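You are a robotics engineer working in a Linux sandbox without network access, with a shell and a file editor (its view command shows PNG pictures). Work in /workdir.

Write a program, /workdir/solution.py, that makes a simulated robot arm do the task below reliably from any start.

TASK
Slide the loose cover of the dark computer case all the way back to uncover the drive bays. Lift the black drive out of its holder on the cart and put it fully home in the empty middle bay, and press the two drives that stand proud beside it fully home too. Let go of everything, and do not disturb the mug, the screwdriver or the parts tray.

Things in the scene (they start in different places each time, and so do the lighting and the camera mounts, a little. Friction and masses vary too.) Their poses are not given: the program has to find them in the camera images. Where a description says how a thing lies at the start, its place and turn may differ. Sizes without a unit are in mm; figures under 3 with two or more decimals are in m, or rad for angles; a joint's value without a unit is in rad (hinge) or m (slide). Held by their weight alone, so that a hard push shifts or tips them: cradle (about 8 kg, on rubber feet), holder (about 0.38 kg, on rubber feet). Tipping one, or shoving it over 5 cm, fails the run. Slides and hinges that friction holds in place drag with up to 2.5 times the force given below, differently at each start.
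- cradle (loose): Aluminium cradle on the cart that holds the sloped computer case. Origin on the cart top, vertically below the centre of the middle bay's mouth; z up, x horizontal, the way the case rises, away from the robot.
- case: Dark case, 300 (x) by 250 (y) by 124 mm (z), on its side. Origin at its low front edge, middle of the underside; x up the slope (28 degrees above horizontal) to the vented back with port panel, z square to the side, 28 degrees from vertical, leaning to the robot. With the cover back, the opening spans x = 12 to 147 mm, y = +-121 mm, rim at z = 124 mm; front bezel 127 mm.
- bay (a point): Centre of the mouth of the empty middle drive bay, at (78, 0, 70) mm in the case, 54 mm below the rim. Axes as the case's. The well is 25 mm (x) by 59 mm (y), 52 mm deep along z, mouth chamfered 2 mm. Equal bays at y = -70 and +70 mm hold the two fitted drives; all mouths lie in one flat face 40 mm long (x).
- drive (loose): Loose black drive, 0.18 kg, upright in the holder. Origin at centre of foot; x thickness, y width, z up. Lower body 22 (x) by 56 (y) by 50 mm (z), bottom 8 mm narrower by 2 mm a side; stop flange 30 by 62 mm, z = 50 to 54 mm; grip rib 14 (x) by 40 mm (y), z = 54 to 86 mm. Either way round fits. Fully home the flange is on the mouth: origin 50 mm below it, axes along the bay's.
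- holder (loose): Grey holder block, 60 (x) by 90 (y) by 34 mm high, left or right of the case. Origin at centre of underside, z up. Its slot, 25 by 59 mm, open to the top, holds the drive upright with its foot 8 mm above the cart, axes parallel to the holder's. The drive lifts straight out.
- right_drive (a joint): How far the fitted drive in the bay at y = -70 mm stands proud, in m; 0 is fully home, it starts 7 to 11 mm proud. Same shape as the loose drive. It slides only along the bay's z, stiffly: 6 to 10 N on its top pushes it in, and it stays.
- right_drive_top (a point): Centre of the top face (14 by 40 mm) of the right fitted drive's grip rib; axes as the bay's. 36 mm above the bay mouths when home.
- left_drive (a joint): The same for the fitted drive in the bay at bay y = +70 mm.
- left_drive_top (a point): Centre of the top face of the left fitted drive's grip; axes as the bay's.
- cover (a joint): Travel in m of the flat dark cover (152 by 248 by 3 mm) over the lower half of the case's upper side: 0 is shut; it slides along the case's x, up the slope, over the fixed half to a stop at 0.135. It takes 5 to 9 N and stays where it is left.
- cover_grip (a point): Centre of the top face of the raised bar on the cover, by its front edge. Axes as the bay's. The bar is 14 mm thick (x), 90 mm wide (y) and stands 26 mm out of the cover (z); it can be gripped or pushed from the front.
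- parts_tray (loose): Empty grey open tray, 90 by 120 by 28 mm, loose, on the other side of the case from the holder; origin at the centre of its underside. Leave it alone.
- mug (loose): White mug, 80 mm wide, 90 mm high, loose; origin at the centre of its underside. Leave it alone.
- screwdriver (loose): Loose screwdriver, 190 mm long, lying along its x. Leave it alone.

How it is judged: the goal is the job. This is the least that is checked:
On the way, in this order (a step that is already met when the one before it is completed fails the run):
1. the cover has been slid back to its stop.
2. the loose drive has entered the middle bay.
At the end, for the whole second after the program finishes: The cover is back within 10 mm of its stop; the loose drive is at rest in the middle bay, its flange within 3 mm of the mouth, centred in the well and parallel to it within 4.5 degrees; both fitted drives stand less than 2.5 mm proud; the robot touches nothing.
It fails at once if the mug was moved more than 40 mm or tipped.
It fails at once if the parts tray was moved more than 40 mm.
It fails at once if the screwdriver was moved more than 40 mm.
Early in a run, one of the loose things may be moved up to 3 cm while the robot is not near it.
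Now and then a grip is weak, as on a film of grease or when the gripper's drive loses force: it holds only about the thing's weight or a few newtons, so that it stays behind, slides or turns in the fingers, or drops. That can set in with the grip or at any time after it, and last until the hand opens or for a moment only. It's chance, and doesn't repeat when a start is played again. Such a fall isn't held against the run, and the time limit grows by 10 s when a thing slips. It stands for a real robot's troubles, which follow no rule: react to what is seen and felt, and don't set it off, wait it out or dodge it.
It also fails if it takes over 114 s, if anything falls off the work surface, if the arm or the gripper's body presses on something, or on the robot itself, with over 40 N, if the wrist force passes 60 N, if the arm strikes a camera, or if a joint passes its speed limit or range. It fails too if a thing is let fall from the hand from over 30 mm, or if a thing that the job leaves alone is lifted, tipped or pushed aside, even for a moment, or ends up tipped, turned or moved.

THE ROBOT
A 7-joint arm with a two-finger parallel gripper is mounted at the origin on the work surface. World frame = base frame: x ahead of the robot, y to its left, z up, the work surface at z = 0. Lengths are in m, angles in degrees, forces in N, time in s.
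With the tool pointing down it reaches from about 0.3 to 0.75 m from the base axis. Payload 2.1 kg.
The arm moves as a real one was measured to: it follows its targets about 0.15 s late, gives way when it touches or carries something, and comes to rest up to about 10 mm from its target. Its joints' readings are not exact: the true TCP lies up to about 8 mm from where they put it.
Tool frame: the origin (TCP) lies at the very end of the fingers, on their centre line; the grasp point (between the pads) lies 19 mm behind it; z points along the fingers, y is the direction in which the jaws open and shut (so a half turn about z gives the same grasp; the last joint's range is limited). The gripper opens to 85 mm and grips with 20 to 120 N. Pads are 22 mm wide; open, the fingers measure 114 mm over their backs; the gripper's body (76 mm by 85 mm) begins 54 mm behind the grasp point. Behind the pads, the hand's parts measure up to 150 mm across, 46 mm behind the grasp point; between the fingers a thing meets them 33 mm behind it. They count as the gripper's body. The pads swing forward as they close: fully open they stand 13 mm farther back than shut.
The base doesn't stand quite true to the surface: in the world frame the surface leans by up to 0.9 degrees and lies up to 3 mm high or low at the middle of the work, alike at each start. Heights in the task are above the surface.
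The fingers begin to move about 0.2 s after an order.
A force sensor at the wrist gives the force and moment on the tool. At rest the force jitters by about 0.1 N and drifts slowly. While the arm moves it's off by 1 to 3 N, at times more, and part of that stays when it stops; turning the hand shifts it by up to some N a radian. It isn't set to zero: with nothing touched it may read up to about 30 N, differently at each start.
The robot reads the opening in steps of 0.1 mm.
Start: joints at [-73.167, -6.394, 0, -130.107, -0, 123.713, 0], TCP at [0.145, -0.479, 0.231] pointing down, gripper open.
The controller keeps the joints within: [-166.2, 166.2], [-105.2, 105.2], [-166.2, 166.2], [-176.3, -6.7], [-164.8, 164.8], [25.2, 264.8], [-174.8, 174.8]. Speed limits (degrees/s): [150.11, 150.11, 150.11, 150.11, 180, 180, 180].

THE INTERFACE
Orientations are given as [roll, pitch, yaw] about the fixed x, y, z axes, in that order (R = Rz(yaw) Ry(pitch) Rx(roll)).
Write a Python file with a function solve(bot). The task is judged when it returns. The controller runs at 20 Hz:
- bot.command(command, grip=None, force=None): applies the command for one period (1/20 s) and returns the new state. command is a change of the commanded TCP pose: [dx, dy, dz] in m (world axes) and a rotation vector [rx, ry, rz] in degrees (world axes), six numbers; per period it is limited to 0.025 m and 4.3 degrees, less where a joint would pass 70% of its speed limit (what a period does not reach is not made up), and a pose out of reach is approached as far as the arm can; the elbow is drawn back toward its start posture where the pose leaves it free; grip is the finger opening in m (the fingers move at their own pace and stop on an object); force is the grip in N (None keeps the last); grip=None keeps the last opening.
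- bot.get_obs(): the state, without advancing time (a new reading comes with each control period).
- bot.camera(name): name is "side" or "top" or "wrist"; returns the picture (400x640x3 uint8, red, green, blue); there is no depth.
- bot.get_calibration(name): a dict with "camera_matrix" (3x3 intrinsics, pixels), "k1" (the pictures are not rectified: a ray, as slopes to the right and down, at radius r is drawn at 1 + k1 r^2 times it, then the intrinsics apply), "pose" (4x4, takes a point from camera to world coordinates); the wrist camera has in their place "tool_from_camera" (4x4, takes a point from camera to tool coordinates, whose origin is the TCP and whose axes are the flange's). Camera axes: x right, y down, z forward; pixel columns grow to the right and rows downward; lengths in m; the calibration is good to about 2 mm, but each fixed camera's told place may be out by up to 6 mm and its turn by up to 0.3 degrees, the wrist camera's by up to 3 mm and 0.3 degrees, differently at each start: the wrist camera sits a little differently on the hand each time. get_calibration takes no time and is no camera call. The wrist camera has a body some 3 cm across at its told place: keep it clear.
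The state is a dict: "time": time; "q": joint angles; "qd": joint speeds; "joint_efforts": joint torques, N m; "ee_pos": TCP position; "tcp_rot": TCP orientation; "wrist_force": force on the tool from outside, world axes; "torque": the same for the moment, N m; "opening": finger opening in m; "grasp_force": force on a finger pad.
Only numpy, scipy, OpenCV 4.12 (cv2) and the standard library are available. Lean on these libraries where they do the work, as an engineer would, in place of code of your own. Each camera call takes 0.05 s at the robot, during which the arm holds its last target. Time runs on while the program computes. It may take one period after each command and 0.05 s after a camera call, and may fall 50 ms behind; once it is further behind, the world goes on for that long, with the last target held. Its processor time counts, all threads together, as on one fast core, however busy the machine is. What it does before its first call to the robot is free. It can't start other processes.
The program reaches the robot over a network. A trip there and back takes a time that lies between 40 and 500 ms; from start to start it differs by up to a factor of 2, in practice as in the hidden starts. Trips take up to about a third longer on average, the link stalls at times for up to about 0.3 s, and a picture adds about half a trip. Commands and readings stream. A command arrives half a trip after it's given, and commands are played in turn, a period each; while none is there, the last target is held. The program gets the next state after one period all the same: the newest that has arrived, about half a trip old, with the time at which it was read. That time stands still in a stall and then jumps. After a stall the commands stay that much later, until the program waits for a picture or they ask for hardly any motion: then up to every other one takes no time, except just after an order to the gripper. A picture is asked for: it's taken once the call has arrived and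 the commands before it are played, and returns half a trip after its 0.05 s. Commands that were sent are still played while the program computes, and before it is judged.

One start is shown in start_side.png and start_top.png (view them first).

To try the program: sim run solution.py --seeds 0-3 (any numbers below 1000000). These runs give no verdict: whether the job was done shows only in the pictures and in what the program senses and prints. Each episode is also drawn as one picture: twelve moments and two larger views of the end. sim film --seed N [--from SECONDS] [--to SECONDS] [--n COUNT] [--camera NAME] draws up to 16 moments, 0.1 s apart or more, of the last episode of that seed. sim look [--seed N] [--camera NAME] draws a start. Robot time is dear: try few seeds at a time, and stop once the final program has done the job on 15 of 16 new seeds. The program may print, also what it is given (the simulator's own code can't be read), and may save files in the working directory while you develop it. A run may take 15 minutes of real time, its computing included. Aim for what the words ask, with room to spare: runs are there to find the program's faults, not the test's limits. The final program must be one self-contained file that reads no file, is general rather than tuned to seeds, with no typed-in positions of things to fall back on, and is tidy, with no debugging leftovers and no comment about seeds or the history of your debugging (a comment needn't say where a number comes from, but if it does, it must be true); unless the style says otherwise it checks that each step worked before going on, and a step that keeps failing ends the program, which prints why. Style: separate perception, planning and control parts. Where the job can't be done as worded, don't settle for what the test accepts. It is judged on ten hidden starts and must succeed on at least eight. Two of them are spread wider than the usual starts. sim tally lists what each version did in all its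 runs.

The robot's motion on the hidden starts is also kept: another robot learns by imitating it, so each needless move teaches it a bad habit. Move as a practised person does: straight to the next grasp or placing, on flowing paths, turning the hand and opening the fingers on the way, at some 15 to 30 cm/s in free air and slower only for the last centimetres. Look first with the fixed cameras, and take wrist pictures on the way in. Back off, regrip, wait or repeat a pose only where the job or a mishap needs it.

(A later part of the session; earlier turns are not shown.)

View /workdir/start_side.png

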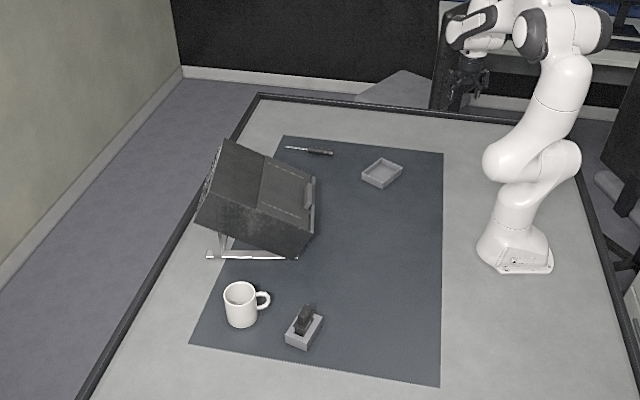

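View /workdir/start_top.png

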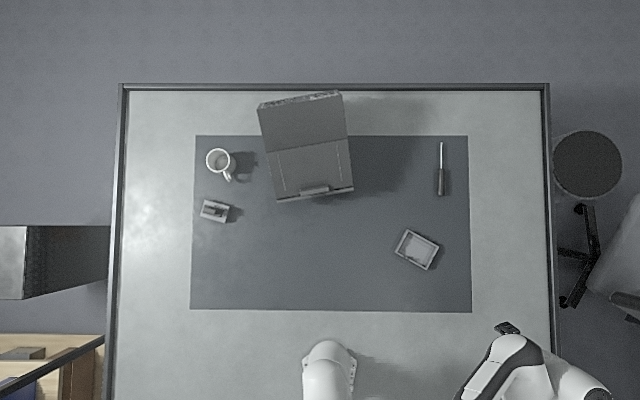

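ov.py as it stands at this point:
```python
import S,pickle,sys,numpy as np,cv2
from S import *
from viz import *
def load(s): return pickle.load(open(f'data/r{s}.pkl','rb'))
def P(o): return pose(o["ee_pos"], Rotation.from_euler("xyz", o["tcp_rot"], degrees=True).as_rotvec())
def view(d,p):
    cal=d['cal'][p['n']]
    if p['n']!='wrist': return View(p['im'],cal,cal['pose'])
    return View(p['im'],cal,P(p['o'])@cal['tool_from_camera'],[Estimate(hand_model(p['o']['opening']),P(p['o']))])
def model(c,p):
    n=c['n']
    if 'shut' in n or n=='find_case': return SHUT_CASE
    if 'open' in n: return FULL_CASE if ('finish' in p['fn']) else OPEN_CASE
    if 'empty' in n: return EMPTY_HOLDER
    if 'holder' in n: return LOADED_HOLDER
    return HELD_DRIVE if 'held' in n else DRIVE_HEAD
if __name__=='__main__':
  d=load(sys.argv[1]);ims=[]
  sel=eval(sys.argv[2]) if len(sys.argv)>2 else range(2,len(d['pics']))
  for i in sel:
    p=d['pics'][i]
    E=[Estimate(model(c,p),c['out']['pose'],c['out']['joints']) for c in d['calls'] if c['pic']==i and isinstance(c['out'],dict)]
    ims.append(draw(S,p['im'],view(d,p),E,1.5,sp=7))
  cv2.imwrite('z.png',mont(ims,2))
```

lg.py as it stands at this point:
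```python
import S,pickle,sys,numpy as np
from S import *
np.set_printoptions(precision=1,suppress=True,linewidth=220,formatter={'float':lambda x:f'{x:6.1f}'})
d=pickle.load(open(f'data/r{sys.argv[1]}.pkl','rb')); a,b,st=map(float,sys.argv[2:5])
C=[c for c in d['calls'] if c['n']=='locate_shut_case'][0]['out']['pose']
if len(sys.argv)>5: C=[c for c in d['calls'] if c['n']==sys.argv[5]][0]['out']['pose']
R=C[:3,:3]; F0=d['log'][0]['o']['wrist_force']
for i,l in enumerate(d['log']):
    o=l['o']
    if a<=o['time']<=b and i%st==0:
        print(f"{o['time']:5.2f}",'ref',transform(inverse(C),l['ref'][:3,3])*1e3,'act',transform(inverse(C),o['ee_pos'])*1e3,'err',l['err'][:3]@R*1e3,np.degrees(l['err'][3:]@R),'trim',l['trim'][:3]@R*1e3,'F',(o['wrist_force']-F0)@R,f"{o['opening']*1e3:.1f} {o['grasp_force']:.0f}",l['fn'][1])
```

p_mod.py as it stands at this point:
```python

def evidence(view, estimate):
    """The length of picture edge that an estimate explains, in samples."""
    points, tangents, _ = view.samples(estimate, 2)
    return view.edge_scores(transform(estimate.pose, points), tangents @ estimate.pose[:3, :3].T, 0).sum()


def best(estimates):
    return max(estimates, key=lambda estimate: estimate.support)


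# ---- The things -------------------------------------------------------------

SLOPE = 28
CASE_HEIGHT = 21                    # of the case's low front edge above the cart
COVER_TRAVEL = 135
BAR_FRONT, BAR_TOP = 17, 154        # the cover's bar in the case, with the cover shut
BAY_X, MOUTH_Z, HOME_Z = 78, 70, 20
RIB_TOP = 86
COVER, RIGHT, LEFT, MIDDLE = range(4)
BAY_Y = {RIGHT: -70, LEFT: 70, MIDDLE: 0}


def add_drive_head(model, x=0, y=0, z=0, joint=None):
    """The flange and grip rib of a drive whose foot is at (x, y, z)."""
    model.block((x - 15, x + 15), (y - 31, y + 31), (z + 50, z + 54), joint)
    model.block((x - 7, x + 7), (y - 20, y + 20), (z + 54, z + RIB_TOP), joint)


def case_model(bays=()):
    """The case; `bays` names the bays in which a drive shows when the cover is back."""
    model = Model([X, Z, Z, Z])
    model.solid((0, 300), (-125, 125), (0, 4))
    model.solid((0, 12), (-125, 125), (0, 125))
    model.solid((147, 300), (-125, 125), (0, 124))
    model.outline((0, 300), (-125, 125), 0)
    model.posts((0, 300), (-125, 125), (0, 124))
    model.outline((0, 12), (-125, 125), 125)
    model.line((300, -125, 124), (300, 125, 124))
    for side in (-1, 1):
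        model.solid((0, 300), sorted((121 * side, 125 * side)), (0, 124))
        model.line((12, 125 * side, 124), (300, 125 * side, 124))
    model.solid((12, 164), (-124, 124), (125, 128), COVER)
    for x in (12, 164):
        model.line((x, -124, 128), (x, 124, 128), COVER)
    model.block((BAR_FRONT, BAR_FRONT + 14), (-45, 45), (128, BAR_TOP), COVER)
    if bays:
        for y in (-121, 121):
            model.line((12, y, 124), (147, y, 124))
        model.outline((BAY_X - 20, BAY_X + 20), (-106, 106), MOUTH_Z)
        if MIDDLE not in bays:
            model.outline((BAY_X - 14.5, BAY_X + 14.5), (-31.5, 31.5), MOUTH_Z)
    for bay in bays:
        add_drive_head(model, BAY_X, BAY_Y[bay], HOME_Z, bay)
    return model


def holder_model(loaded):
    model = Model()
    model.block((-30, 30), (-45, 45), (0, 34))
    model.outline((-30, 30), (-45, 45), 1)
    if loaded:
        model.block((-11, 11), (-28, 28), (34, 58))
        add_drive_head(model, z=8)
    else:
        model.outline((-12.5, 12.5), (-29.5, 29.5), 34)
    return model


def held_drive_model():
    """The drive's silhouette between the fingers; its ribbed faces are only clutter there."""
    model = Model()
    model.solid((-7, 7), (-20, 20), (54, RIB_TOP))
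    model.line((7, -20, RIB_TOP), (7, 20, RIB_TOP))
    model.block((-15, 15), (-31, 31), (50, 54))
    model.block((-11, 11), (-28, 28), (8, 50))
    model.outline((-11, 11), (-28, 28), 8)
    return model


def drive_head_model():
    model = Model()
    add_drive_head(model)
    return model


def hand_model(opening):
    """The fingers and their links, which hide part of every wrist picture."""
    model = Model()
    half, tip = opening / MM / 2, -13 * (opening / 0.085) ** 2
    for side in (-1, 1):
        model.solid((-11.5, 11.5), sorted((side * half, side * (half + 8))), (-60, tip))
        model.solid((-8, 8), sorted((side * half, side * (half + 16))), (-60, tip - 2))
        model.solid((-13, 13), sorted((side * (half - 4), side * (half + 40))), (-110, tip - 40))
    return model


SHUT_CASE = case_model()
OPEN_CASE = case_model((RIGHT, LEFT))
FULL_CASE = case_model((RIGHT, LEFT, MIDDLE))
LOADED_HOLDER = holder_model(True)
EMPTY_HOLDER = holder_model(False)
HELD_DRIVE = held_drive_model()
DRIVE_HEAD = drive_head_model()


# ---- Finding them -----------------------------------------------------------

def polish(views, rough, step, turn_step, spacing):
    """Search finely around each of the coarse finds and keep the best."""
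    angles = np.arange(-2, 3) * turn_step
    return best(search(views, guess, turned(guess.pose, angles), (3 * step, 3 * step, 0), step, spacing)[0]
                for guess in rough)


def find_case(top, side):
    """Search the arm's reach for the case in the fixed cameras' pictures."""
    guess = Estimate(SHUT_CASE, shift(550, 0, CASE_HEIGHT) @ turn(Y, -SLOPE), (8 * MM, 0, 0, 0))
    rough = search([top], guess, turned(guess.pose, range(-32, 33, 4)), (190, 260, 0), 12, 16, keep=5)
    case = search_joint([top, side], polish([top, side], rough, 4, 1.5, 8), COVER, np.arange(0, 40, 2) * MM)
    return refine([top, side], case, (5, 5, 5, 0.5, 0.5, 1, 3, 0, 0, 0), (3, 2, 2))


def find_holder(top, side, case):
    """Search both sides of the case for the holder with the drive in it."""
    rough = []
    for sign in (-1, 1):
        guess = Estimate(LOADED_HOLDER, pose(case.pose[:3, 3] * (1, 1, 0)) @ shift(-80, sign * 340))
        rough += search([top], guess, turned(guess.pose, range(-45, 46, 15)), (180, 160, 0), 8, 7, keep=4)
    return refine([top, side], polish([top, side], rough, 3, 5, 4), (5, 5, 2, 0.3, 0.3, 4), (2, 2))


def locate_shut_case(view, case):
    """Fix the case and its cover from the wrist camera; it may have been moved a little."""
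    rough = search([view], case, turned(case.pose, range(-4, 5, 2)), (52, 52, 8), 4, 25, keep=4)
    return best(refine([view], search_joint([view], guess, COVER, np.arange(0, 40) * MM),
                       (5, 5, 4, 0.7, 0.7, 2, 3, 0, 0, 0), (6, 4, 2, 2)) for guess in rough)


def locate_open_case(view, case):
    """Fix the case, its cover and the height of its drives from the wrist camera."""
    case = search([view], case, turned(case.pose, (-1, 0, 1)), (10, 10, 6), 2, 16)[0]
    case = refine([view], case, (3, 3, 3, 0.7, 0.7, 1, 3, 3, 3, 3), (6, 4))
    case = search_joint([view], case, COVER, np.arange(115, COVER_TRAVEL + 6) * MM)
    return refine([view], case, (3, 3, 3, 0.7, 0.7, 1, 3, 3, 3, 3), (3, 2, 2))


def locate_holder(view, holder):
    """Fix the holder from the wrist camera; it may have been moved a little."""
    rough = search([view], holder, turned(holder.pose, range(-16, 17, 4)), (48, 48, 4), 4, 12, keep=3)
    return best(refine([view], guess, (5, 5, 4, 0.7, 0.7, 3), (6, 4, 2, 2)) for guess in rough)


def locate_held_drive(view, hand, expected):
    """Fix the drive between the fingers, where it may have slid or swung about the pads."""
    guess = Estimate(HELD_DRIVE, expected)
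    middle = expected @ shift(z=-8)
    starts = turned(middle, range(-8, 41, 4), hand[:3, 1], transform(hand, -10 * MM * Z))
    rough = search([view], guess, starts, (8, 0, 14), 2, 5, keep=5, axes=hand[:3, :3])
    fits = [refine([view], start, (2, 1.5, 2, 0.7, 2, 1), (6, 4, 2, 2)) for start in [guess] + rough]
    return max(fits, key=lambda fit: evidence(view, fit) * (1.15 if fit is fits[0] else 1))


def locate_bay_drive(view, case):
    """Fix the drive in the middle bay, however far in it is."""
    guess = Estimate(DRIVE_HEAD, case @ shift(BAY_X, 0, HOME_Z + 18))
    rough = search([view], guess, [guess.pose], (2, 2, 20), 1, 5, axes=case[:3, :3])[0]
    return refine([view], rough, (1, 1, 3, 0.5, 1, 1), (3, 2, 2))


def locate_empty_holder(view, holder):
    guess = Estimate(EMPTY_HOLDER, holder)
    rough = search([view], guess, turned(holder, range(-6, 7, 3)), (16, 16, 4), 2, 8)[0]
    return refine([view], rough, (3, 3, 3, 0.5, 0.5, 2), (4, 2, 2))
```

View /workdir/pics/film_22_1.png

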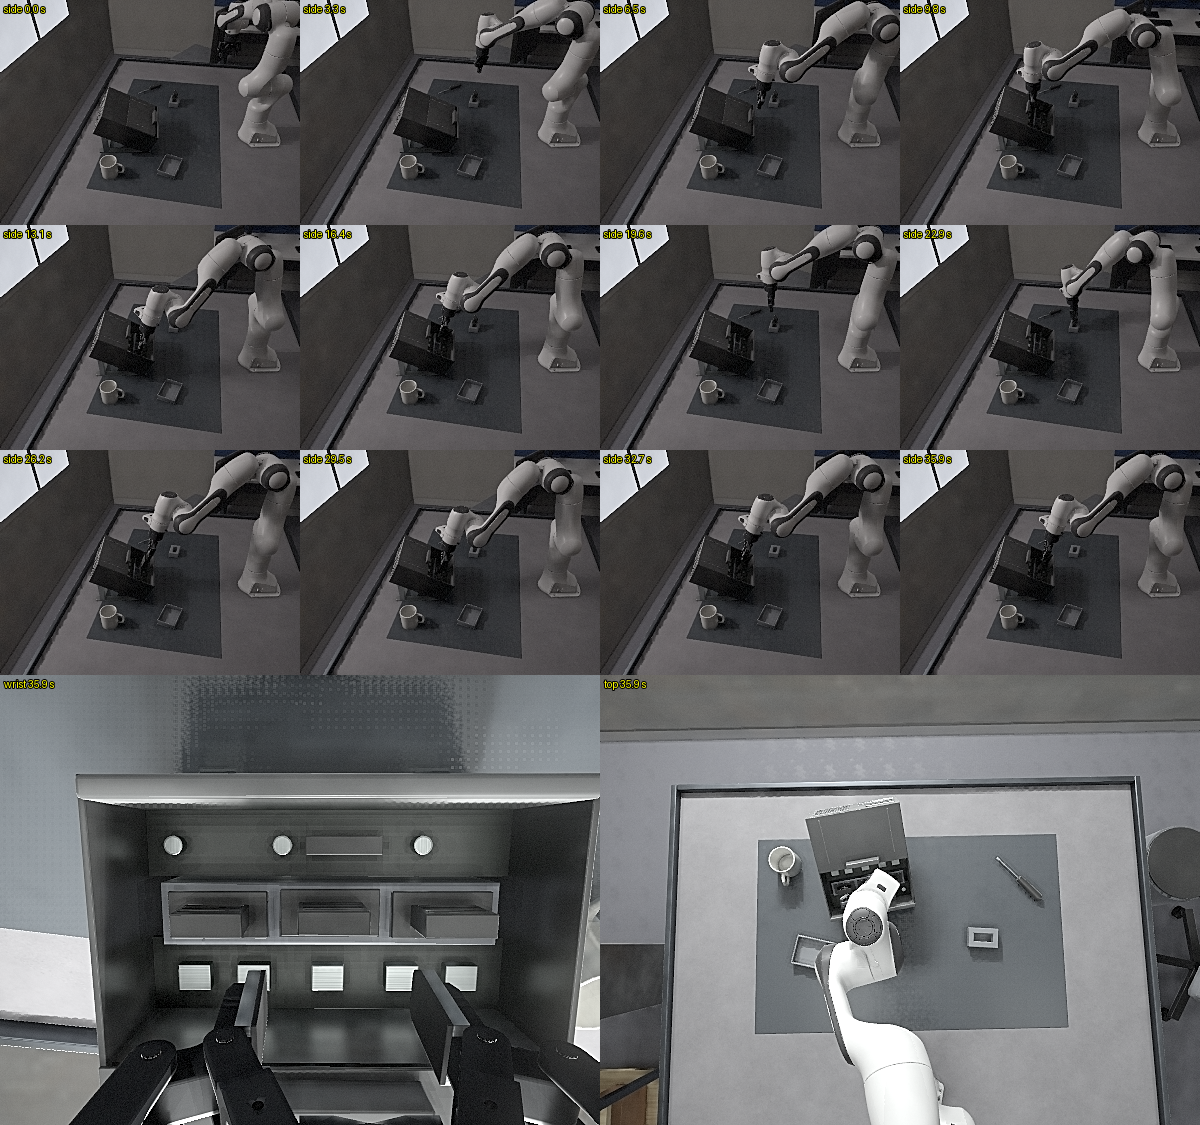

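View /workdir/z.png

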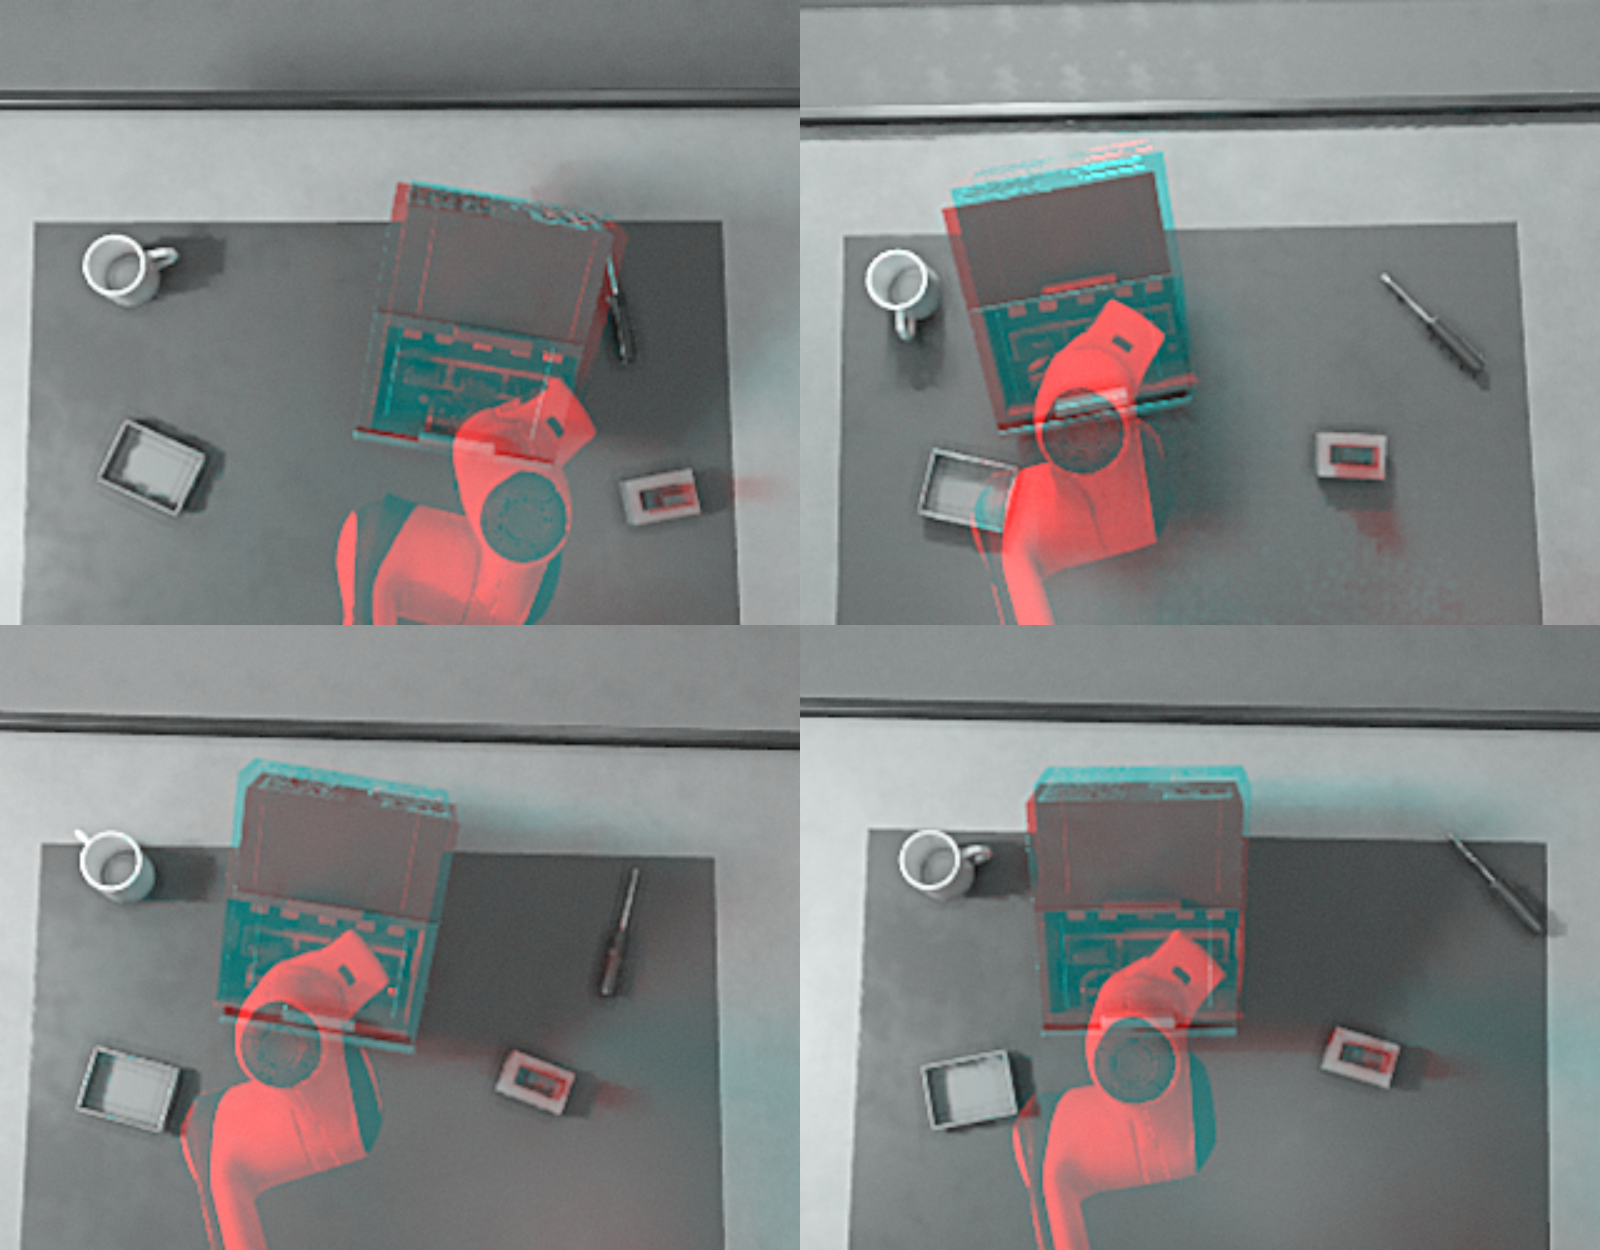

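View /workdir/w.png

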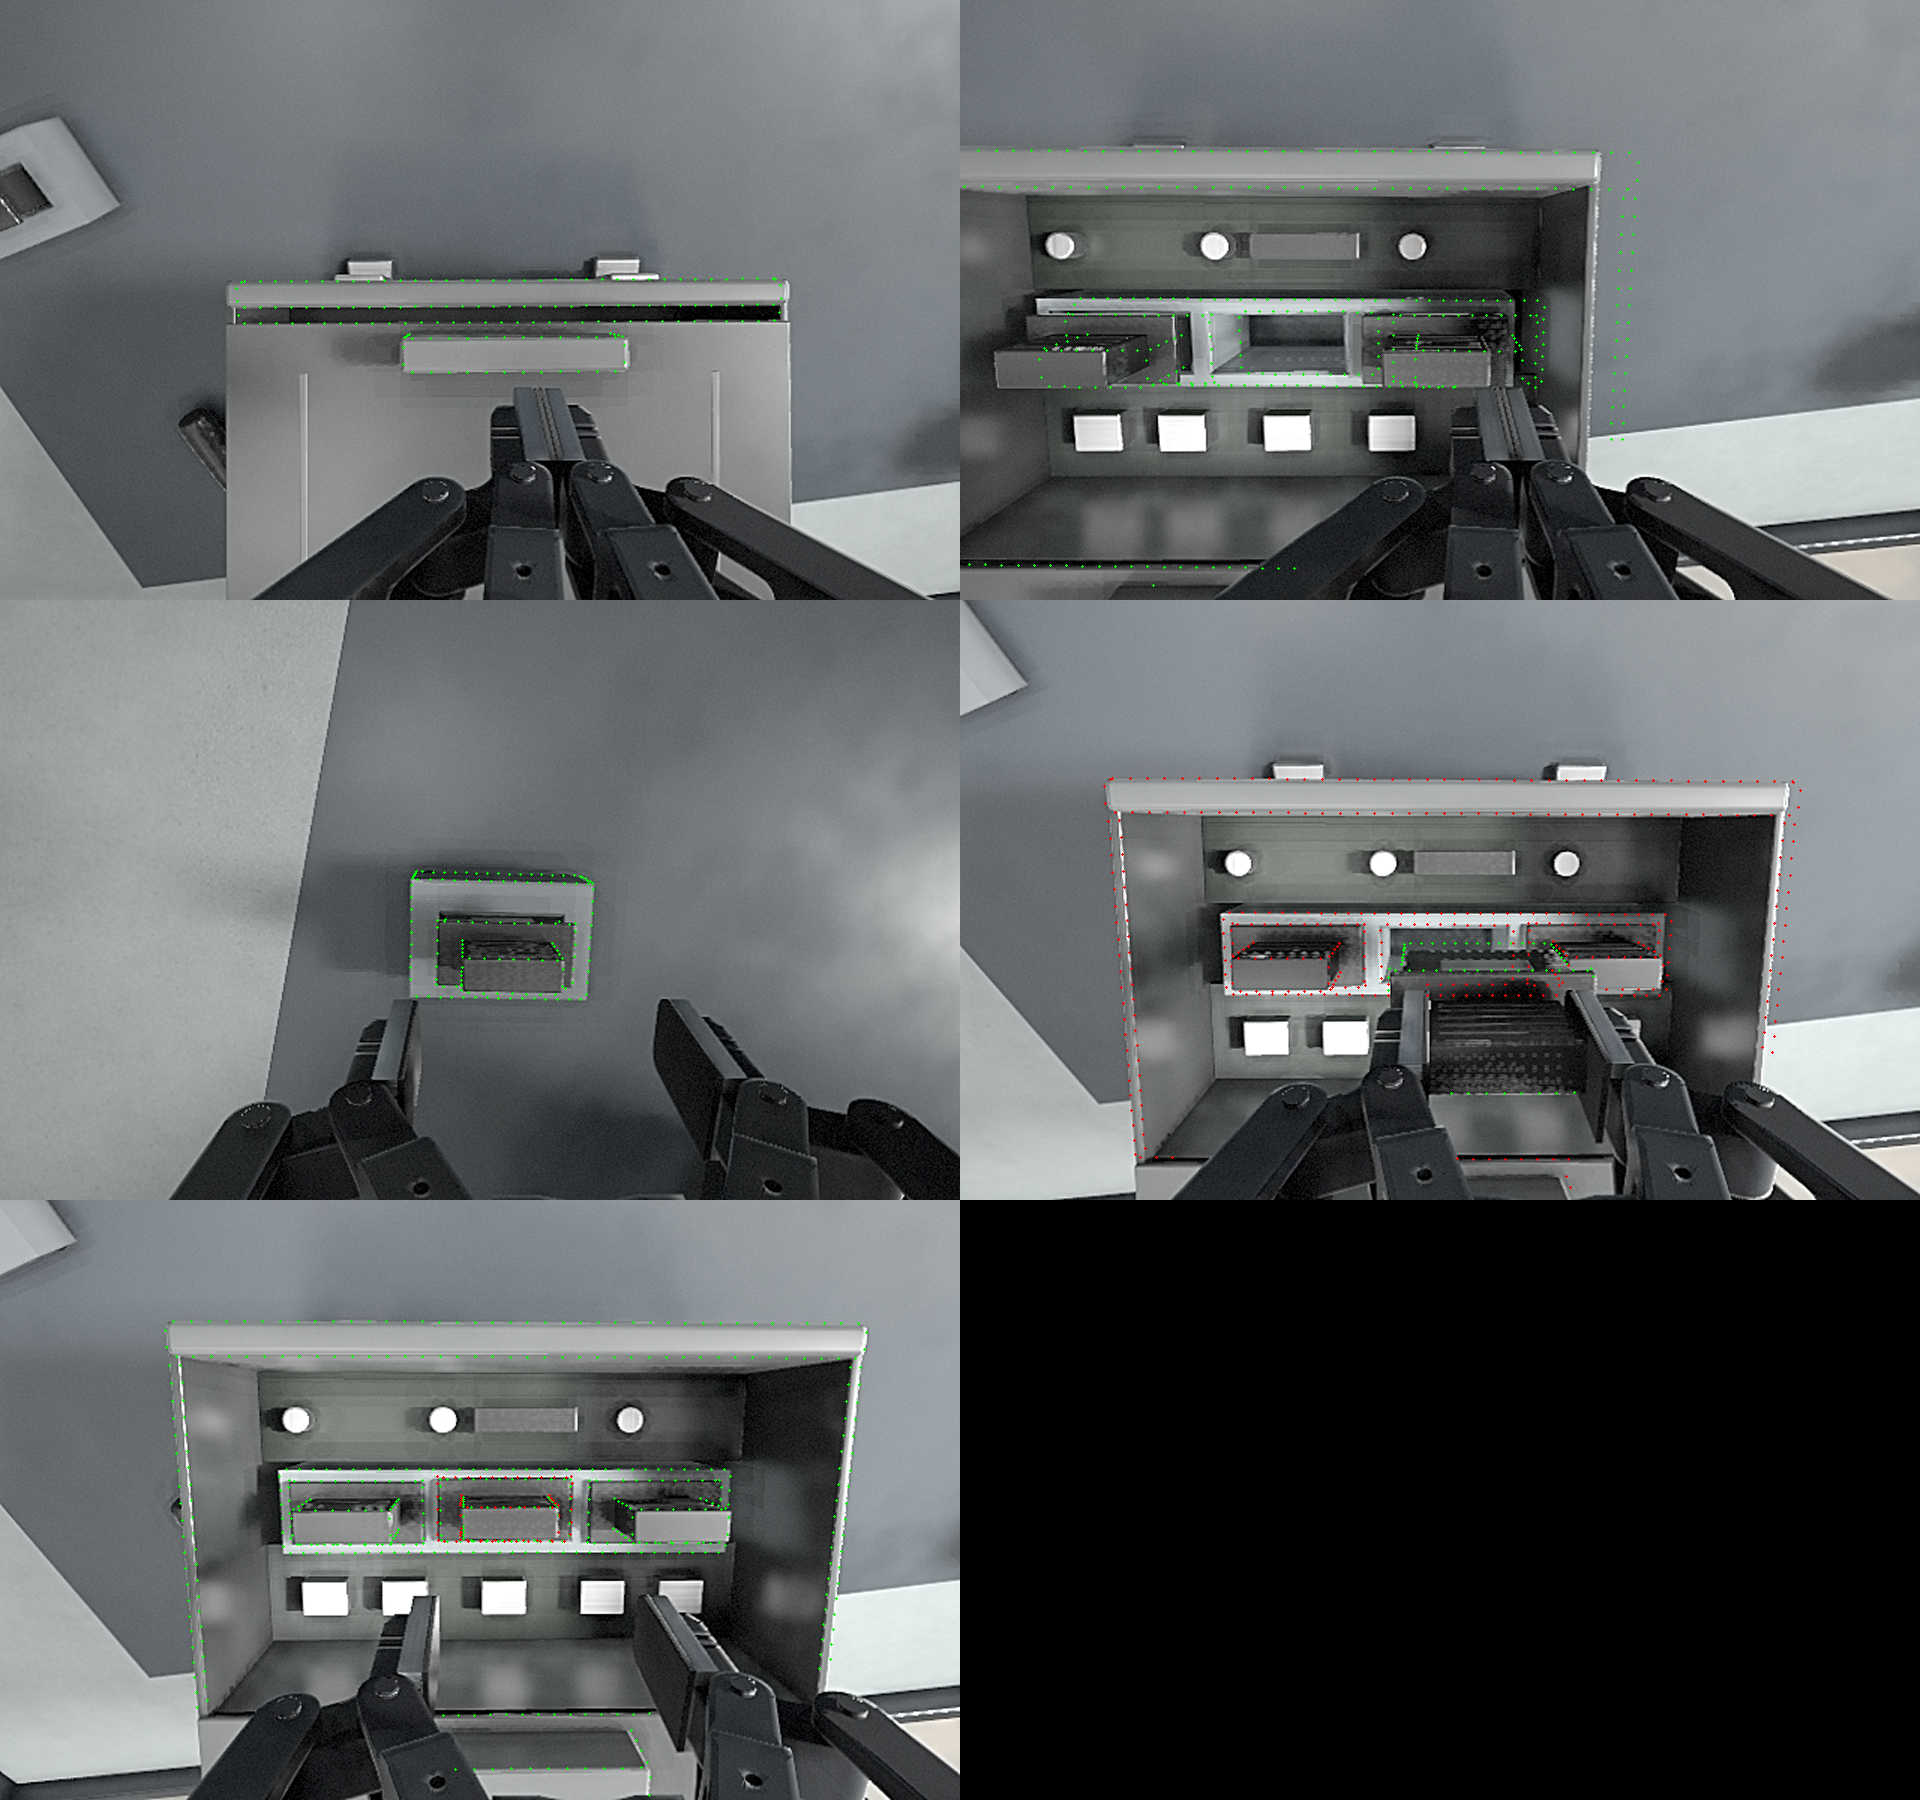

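```bash
cd /workdir; python3 - <<'E'
s=open('p_mod.py').read()
s=s.replace('''    for x in (12, 164):
        model.line((x, -124, 128), (x, 124, 128), COVER)
''','''    model.outline((12, 164), (-124, 124), 128, COVER)
''')
open('p_mod.py','w').write(s)
E
cat p_head.py p_per.py p_mod.py p_plan.py p_ctl.py p_task.py > S.py
cat > t8.py <<'E'
from ov import *
np.set_printoptions(precision=1,suppress=True,linewidth=220,formatter={'float':lambda x:f'{x:5.1f}'})
for s in sys.argv[1:]:
    d=load(s);print(s);c0=d['calls'][0]['out']['pose']
    for c in d['calls']:
        if 'case' in c['n'] and 'locate' in c['n']:
            p=d['pics'][c['pic']];v=view(d,p);m=model(c,p)
            v.obstacles+=[Estimate(HELD_DRIVE,k['out']['pose']) for k in d['calls'] if k['pic']==c['pic'] and 'held' in k['n']]
            def f(T):
                D=inverse(c0)@T;return f"{(transform(D,np.array([.078,0,.1]))-[.078,0,.1])*1e3} {Rotation.from_matrix(D[:3,:3]).as_rotvec(degrees=True)}"
            g=Estimate(m,c['out']['pose'],c['out']['joints'] if 'shut' in c['n'] else c['args'][1]['joints'])
            R=[refine([v],r,(8,8,8,1,1,2,3,2,2,2),(6,4,3,2,2)) for r in search([v],g,turned(g.pose,(-2,0,2)),(8,24,12),2,10,keep=8,axes=g.pose[:3,:3])]
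            e=max(R,key=lambda e:evidence(v,e))
            print(f"  {p['o']['time']:5.1f}",f(c['out']['pose']),round(c['out']['support'],2),'| best',f(e.pose),e.joints*1e3,round(e.support,2))
E
python3 t8.py 0 1 2 3
```

```text
0
    4.2 [ 12.8  -1.1  -0.2] [ -0.0  -0.1  -0.0] 0.9 | best [ 13.2  -2.0   8.7] [ -0.4  -1.1  -0.1] [  6.9   0.0   0.0   0.0] 0.89
    9.8 [ 19.3  -4.8   5.3] [  0.5  -0.4  -0.3] 0.62 | best [ 18.2 -17.6   8.9] [ -0.6  -0.9  -0.2] [134.7  10.1   8.3   0.0] 0.82
   23.4 [ 18.4 -16.6  10.2] [  0.2  -0.3  -0.4] 0.73 | best [ 18.5 -17.4   7.6] [ -0.6  -0.9  -0.3] [135.0  -0.8  -0.8   0.0] 0.83
   30.4 [ 18.3 -17.8   7.0] [ -0.3  -0.9  -0.3] 0.77 | best [ 18.3 -17.9   7.0] [ -0.3  -1.0  -0.3] [136.2   0.1  -1.3  -4.3] 0.79
1
    5.4 [ 29.4 -30.5 -11.1] [ -0.3  -0.6   0.0] 0.85 | best [ 29.0 -26.7  -4.3] [ -0.1  -0.7   0.0] [ 10.9   0.0   0.0   0.0] 0.88
   11.5 [ 29.5 -24.9  -3.7] [  0.1   0.1   0.3] 0.79 | best [ 29.4 -25.1  -3.5] [  0.2   0.1   0.3] [133.9  10.6   7.3   0.0] 0.77
   27.1 [ 29.1 -24.8  -2.6] [ -1.4  -0.8  -0.2] 0.85 | best [ 29.1 -24.8  -2.6] [ -1.4  -0.8  -0.2] [135.1  -1.2  -0.3   0.0] 0.84
   33.4 [ 29.0 -23.6  -2.7] [ -1.6  -0.6  -0.1] 0.8 | best [ 29.0 -23.6  -2.7] [ -1.6  -0.6  -0.1] [135.4  -1.0  -1.0  -2.9] 0.8
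2
    4.7 [ 15.9  13.3  -4.6] [  0.1   0.1  -0.4] 0.92 | best [ 15.7  15.0  -8.0] [  0.4   0.6  -0.5] [ 13.8   0.0   0.0   0.0] 0.86
   10.2 [ 19.4  13.8  -1.4] [ -0.6   0.0  -0.5] 0.78 | best [ 19.5  13.2   0.5] [ -0.6   0.1  -0.5] [133.3   8.7   6.8   0.0] 0.8
   24.2 [ 19.9  13.0   0.5] [ -1.3  -0.2  -0.7] 0.8 | best [ 19.4  12.6   0.6] [ -0.6  -1.0  -0.5] [133.6  -0.4  -1.3   0.0] 0.82
   29.6 [ 19.3  14.2   1.2] [ -1.6  -0.9  -0.6] 0.79 | best [ 19.2  14.2   1.2] [ -1.6  -0.9  -0.6] [135.9  -1.5  -1.2  -4.9] 0.8
3
    5.0 [ 22.5  -6.7 -13.8] [ -0.3  -0.6  -0.3] 0.9 | best [ 22.4  -8.3 -10.0] [ -1.4  -0.7  -0.3] [  9.6   0.0   0.0   0.0] 0.89
   10.5 [ 22.3  -6.0  -6.7] [ -0.9  -0.6  -0.4] 0.83 | best [ 22.3  -5.9  -6.8] [ -1.0  -0.7  -0.4] [135.0   8.9   9.3   0.0] 0.83
   25.0 [ 23.2  -7.2  -7.4] [ -0.4  -0.3  -0.1] 0.74 | best [ 22.9  -6.6  -7.3] [ -1.0  -0.7  -0.3] [135.2  -0.5  -0.1   0.0] 0.86
   30.6 [ 22.7  -6.3  -7.4] [ -0.9  -0.8  -0.4] 0.86 | best [ 22.7  -6.2  -7.4] [ -1.0  -0.7  -0.3] [135.4  -0.5  -2.2  -5.5] 0.85
```

```bash
cd /workdir; python3 lg.py 0 3.6 10 2 | cut -c1-175; sim film --seed 0 --from 3.5 --to 10 --n 16 --camera top
```

```text
 3.61 ref [  42.4    1.0  215.3] act [  40.4  -11.8  215.1] err [   1.6    0.3    0.2] [   0.5   -0.4    0.0] trim [   0.7   -0.1    0.3] F [  -2.6    0.8   -0.4] 0.0 0 settle
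 3.73 ref [  42.4    1.0  215.3] act [  40.7    0.8  215.1] err [   1.6   -0.5    0.1] [   0.4   -0.4    0.1] trim [   0.7   -0.1    0.3] F [  -2.2   -0.0    0.8] 0.0 0 settle
 3.81 ref [  42.4    1.0  215.3] act [  40.7    2.3  215.1] err [   1.7   -1.1    0.1] [   0.4   -0.5    0.1] trim [   0.7   -0.1    0.3] F [  -1.9   -1.1    0.5] 0.0 0 settle
 4.62 ref [  41.9    1.0  214.8] act [  40.8    0.9  215.9] err [   1.6    0.1   -0.6] [   0.0   -0.3    0.3] trim [   0.8   -0.1    0.3] F [  -2.0   -1.1    0.6] 0.0 0 follow
 4.72 ref [  38.8    1.0  211.9] act [  40.8    0.9  215.9] err [   1.6    0.1   -0.6] [   0.0   -0.3    0.3] trim [   0.9   -0.1    0.3] F [  -1.9   -1.0    0.5] 0.0 0 follow
 4.83 ref [  31.4    0.8  204.9] act [  40.8    0.9  215.9] err [   1.1    0.1   -1.1] [   0.0   -0.3    0.3] trim [   1.0   -0.1    0.2] F [  -1.9   -1.1    0.6] 0.0 0 follow
 4.93 ref [  20.3    0.6  194.5] act [  40.8    0.8  215.9] err [   1.1    0.1   -1.1] [   0.0   -0.3    0.3] trim [   1.1   -0.1    0.1] F [  -1.8   -0.9    0.5] 0.0 0 follow
 5.03 ref [   8.3    0.3  182.9] act [  40.9    0.8  215.4] err [   1.0    0.2   -1.1] [   0.0   -0.3    0.2] trim [   1.2   -0.1    0.0] F [  -1.7   -1.2    0.6] 0.0 0 follow
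 5.13 ref [  -1.3    0.1  172.1] act [  39.4    1.3  213.3] err [   0.6   -0.0   -0.6] [  -0.1   -0.1    0.2] trim [   1.2   -0.1   -0.0] F [  -2.0   -1.4    0.9] 0.0 0 follow
 5.23 ref [  -6.8    0.0  162.5] act [  33.7    1.9  207.6] err [   0.2   -0.7   -0.3] [  -0.3    0.1    0.2] trim [   1.2   -0.1   -0.0] F [  -0.8   -1.6    1.2] 0.0 0 follow
 5.29 ref [  -8.7    0.0  154.1] act [  28.1    2.2  202.3] err [   0.2   -1.1   -0.3] [  -0.4    0.1    0.3] trim [   1.2   -0.2   -0.1] F [  -1.0   -1.5    0.8] 0.0 0 push
 5.43 ref [  -7.9    0.0  147.0] act [  10.0    2.0  185.7] err [   0.8   -1.6   -0.1] [  -0.6    0.0    0.3] trim [   1.2   -0.2   -0.1] F [  -2.3   -1.1    0.7] 0.0 0 push
 5.53 ref [  -3.4   -0.0  142.3] act [  -1.6    0.2  173.7] err [   0.9   -1.0   -0.6] [  -0.5   -0.2    0.2] trim [   1.2   -0.2   -0.1] F [  -2.1   -1.3    0.8] 0.0 0 push
 5.62 ref [   5.4    0.0  140.3] act [  -7.6   -0.9  165.1] err [   1.5    0.6   -0.7] [  -0.2   -0.3    0.0] trim [   1.2   -0.2   -0.1] F [  -2.8   -0.9    0.8] 0.0 0 push
 5.72 ref [  16.8    0.0  140.0] act [ -10.2   -0.9  156.4] err [   1.8    1.1   -0.6] [  -0.0   -0.4   -0.1] trim [   1.2   -0.2   -0.1] F [  -1.5   -1.7    0.8] 0.0 0 push
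 5.79 ref [  28.8   -0.0  140.0] act [ -10.5   -0.5  150.8] err [   1.9    0.7   -0.1] [   0.0   -0.3   -0.1] trim [   1.2   -0.2   -0.1] F [  -2.0   -1.6    0.7] 0.0 0 push
 5.93 ref [  40.8    0.0  140.0] act [  -6.7    0.3  142.9] err [   1.3    0.1    1.0] [  -0.1   -0.5   -0.1] trim [   1.2   -0.2   -0.1] F [  -1.8   -0.8    0.6] 0.0 0 push
 6.03 ref [  52.8    0.0  140.0] act [   1.2    0.8  139.8] err [   0.1   -0.6    1.1] [  -0.2   -0.6   -0.1] trim [   1.2   -0.2   -0.1] F [  -2.2   -0.8    0.9] 0.0 0 push
 6.13 ref [  64.8    0.0  140.0] act [  10.0    1.0  138.4] err [  -0.3   -1.0    1.5] [  -0.3   -0.2   -0.0] trim [   1.2   -0.2   -0.1] F [ -10.7   -1.1    9.3] -0.0 6 push
 6.22 ref [  76.8    0.0  140.0] act [  10.8    0.9  139.3] err [   0.1   -0.9    1.1] [  -0.4   -1.5   -0.0] trim [   1.2   -0.2   -0.1] F [ -13.2   -1.9    1.4] 0.0 5 push
 6.33 ref [  88.8    0.0  140.0] act [  18.1    0.7  139.5] err [   0.3   -0.8    0.7] [  -0.3   -2.3   -0.1] trim [   1.2   -0.2   -0.1] F [ -13.6   -1.9    2.3] 0.0 5 push
 6.43 ref [ 100.8    0.0  140.0] act [  29.5    0.7  139.6] err [   0.2   -0.7    0.4] [  -0.3   -2.4   -0.1] trim [   1.2   -0.2   -0.1] F [ -13.7   -1.5    2.2] 0.0 5 push
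 6.53 ref [ 112.8    0.0  140.0] act [  40.9    0.7  139.7] err [  -0.0   -0.7    0.3] [  -0.3   -2.4   -0.1] trim [   1.2   -0.2   -0.1] F [ -13.3   -2.2    2.1] 0.0 5 push
 6.62 ref [ 124.6    0.0  140.0] act [  52.3    0.6  139.9] err [  -0.4   -0.6    0.2] [  -0.3   -2.4   -0.1] trim [   1.2   -0.2   -0.1] F [ -13.0   -1.2    2.3] 0.0 5 push
 6.73 ref [ 136.0    0.0  140.0] act [  66.4    0.6  140.1] err [   0.1   -0.6    0.0] [  -0.3   -2.4   -0.1] trim [   1.2   -0.2   -0.1] F [ -13.0   -1.7    2.6] 0.0 5 push
 6.83 ref [ 146.4    0.0  140.0] act [  77.4    0.5  140.2] err [   0.1   -0.5   -0.1] [  -0.3   -2.4   -0.1] trim [   1.2   -0.2   -0.1] F [ -12.3   -1.6    2.2] 0.0 5 push
 6.90 ref [ 155.6    0.0  140.0] act [  85.9    0.5  140.2] err [  -0.2   -0.5   -0.2] [  -0.3   -2.4   -0.1] trim [   1.2   -0.2   -0.1] F [ -12.6   -1.4    4.3] 0.0 6 push
 7.02 ref [ 163.4    0.0  140.0] act [  98.6    0.4  140.4] err [  -0.1   -0.5   -0.4] [  -0.3   -2.5   -0.1] trim [   1.2   -0.2   -0.1] F [ -12.9   -1.5    2.8] 0.0 5 push
 7.12 ref [ 169.9    0.0  140.0] act [ 109.9    0.4  140.6] err [   0.0   -0.4   -0.5] [  -0.3   -2.5   -0.1] trim [   1.2   -0.2   -0.1] F [ -12.9   -1.0    3.0] 0.0 5 push
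 7.22 ref [ 175.3    0.0  140.0] act [ 121.9    0.3  140.7] err [  -0.3   -0.4   -0.7] [  -0.3   -2.4   -0.1] trim [   1.2   -0.2   -0.1] F [ -12.6   -1.1    2.6] 0.0 5 push
 7.33 ref [ 179.5    0.0  140.0] act [ 132.7    0.3  140.8] err [  -0.0   -0.3   -0.8] [  -0.3   -2.4   -0.1] trim [   1.2   -0.2   -0.1] F [ -12.3   -1.5    2.6] 0.0 5 push
 7.43 ref [ 183.0   -0.0  140.0] act [ 140.0    0.2  141.1] err [   0.3   -0.3   -0.9] [  -0.3   -2.4   -0.1] trim [   1.2   -0.2   -0.1] F [ -17.0   -1.0    3.7] 0.0 8 push
 7.52 ref [ 186.1    0.0  140.0] act [ 139.7    0.2  141.3] err [   1.6   -0.2   -1.0] [  -0.3   -3.0   -0.1] trim [   1.2   -0.2   -0.1] F [ -19.2   -1.1    3.9] 0.0 9 push
 7.62 ref [ 187.5   -0.0  140.0] act [ 139.7    0.0  141.6] err [  11.4   -0.1   -1.4] [  -0.2   -4.0   -0.1] trim [   1.2   -0.2   -0.1] F [ -22.2   -1.0    4.3] 0.0 10 unloa
 7.73 ref [ 186.0   -0.0  140.0] act [ 139.7   -0.0  141.8] err [  19.9   -0.0   -1.7] [  -0.2   -4.7   -0.1] trim [   1.2   -0.2   -0.1] F [ -24.3   -0.7    4.8] 0.0 11 unloa
 7.83 ref [ 180.8    0.0  140.0] act [ 139.7   -0.1  142.0] err [  27.1    0.1   -1.9] [  -0.1   -5.3   -0.1] trim [   1.2   -0.2   -0.1] F [ -26.0   -0.8    4.9] 0.0 12 unloa
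 7.92 ref [ 171.4    0.0  140.0] act [ 139.7   -0.1  142.1] err [  33.0    0.1   -2.1] [  -0.1   -5.7   -0.1] trim [   1.2   -0.2   -0.1] F [ -27.4   -0.7    5.2] 0.0 13 unloa
 8.03 ref [ 159.3   -0.0  140.0] act [ 139.6   -0.2  142.1] err [  37.8    0.2   -2.2] [  -0.1   -6.1   -0.1] trim [   1.2   -0.2   -0.1] F [ -27.8   -0.9    5.4] 0.0 13 unloa
 8.13 ref [ 146.8    0.1  140.0] act [ 139.4   -0.1  142.1] err [  31.8    0.2   -2.1] [  -0.1   -6.1   -0.2] trim [   1.2   -0.2   -0.1] F [ -25.6   -0.9    6.9] 0.0 12 follo
 8.22 ref [ 134.7    2.0  140.7] act [ 139.2   -0.2  142.0] err [  20.0    0.2   -2.0] [  -0.0   -6.1   -0.2] trim [   1.2   -0.2   -0.1] F [ -22.5   -0.8    7.6] 0.0 11 follo
 8.28 ref [ 123.7    8.4  143.0] act [ 139.1   -0.1  141.8] err [   7.7    0.3   -1.8] [  -0.0   -5.7   -0.2] trim [   1.2   -0.2   -0.1] F [ -20.0   -0.7    6.9] 0.0 10 follo
 8.39 ref [ 114.1   20.1  147.2] act [ 138.8   -0.1  141.4] err [   0.8    0.9   -1.4] [   0.0   -5.2   -0.2] trim [   1.2   -0.2   -0.1] F [ -12.6   -0.9    5.7] 0.0 6 follow
 8.52 ref [ 105.4   35.0  152.5] act [ 138.6    0.1  140.7] err [   0.2    1.0   -0.5] [   0.1   -2.9   -0.2] trim [   1.2   -0.2   -0.1] F [  -4.7   -0.4    3.4] -0.0 2 follo
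 8.62 ref [  97.1   49.9  157.8] act [ 136.8    0.4  139.7] err [   0.5    0.9   -0.0] [   0.1   -1.4   -0.2] trim [   1.2   -0.2   -0.1] F [  -1.1   -2.3    0.5] 0.0 0 settle
 8.72 ref [  90.6   61.6  162.0] act [ 129.3    2.9  138.7] err [   0.6    1.1    1.8] [   0.2   -0.2   -0.3] trim [   1.3   -0.1   -0.0] F [  -0.9   -2.2    0.9] 0.0 0 settle
 8.83 ref [  87.1   68.0  164.3] act [ 117.6   13.3  139.9] err [   1.7    0.4    3.8] [   0.2    0.1   -0.2] trim [   1.3   -0.1    0.1] F [  -2.4   -1.9   -0.6] 0.0 0 settle
 8.93 ref [  86.1   69.9  165.0] act [ 108.7   28.7  144.8] err [   1.1   -0.3    5.3] [   0.1    0.2   -0.1] trim [   1.4   -0.1    0.3] F [  -2.9   -1.9    1.2] 0.0 0 settle
 9.02 ref [  86.0   70.0  165.0] act [ 101.5   43.9  150.6] err [   0.4   -1.6    4.7] [  -0.2   -0.1    0.0] trim [   1.4   -0.2    0.5] F [  -1.8   -1.2    1.0] 0.0 0 settle
 9.13 ref [  86.0   70.0  165.0] act [  91.9   62.5  158.5] err [  -0.6   -1.9    3.9] [  -0.4   -0.5    0.1] trim [   1.4   -0.2    0.6] F [  -1.9   -0.5    1.1] 0.0 0 settle
 9.23 ref [  86.0   70.0  165.0] act [  86.2   70.9  162.8] err [  -0.3   -1.9    2.5] [  -0.5   -0.9    0.1] trim [   1.4   -0.2    0.6] F [  -2.9    0.1    0.7] 0.0 0 settle
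 9.31 ref [  86.0   70.0  165.0] act [  84.2   72.4  164.3] err [   1.4   -2.3    1.0] [  -0.4   -0.8    0.2] trim [   1.4   -0.2    0.6] F [  -2.5   -0.8    0.6] 0.0 0 settle
 9.89 ref [  86.0   69.9  164.8] act [  84.5   69.5  164.5] err [   2.2   -2.3    0.4] [  -0.3   -0.6    0.2] trim [   1.4   -0.2    0.6] F [  -1.9   -1.2    0.4] 0.0 0 follow
10.00 ref [  85.7   69.3  162.6] act [  84.5   69.5  164.5] err [   1.5    0.4    0.5] [  -0.0   -0.4   -0.1] trim [   1.5   -0.2    0.7] F [  -1.8   -1.1    0.4] 0.0 0 follow
picture: /workdir/pics/part_0_0.png
```

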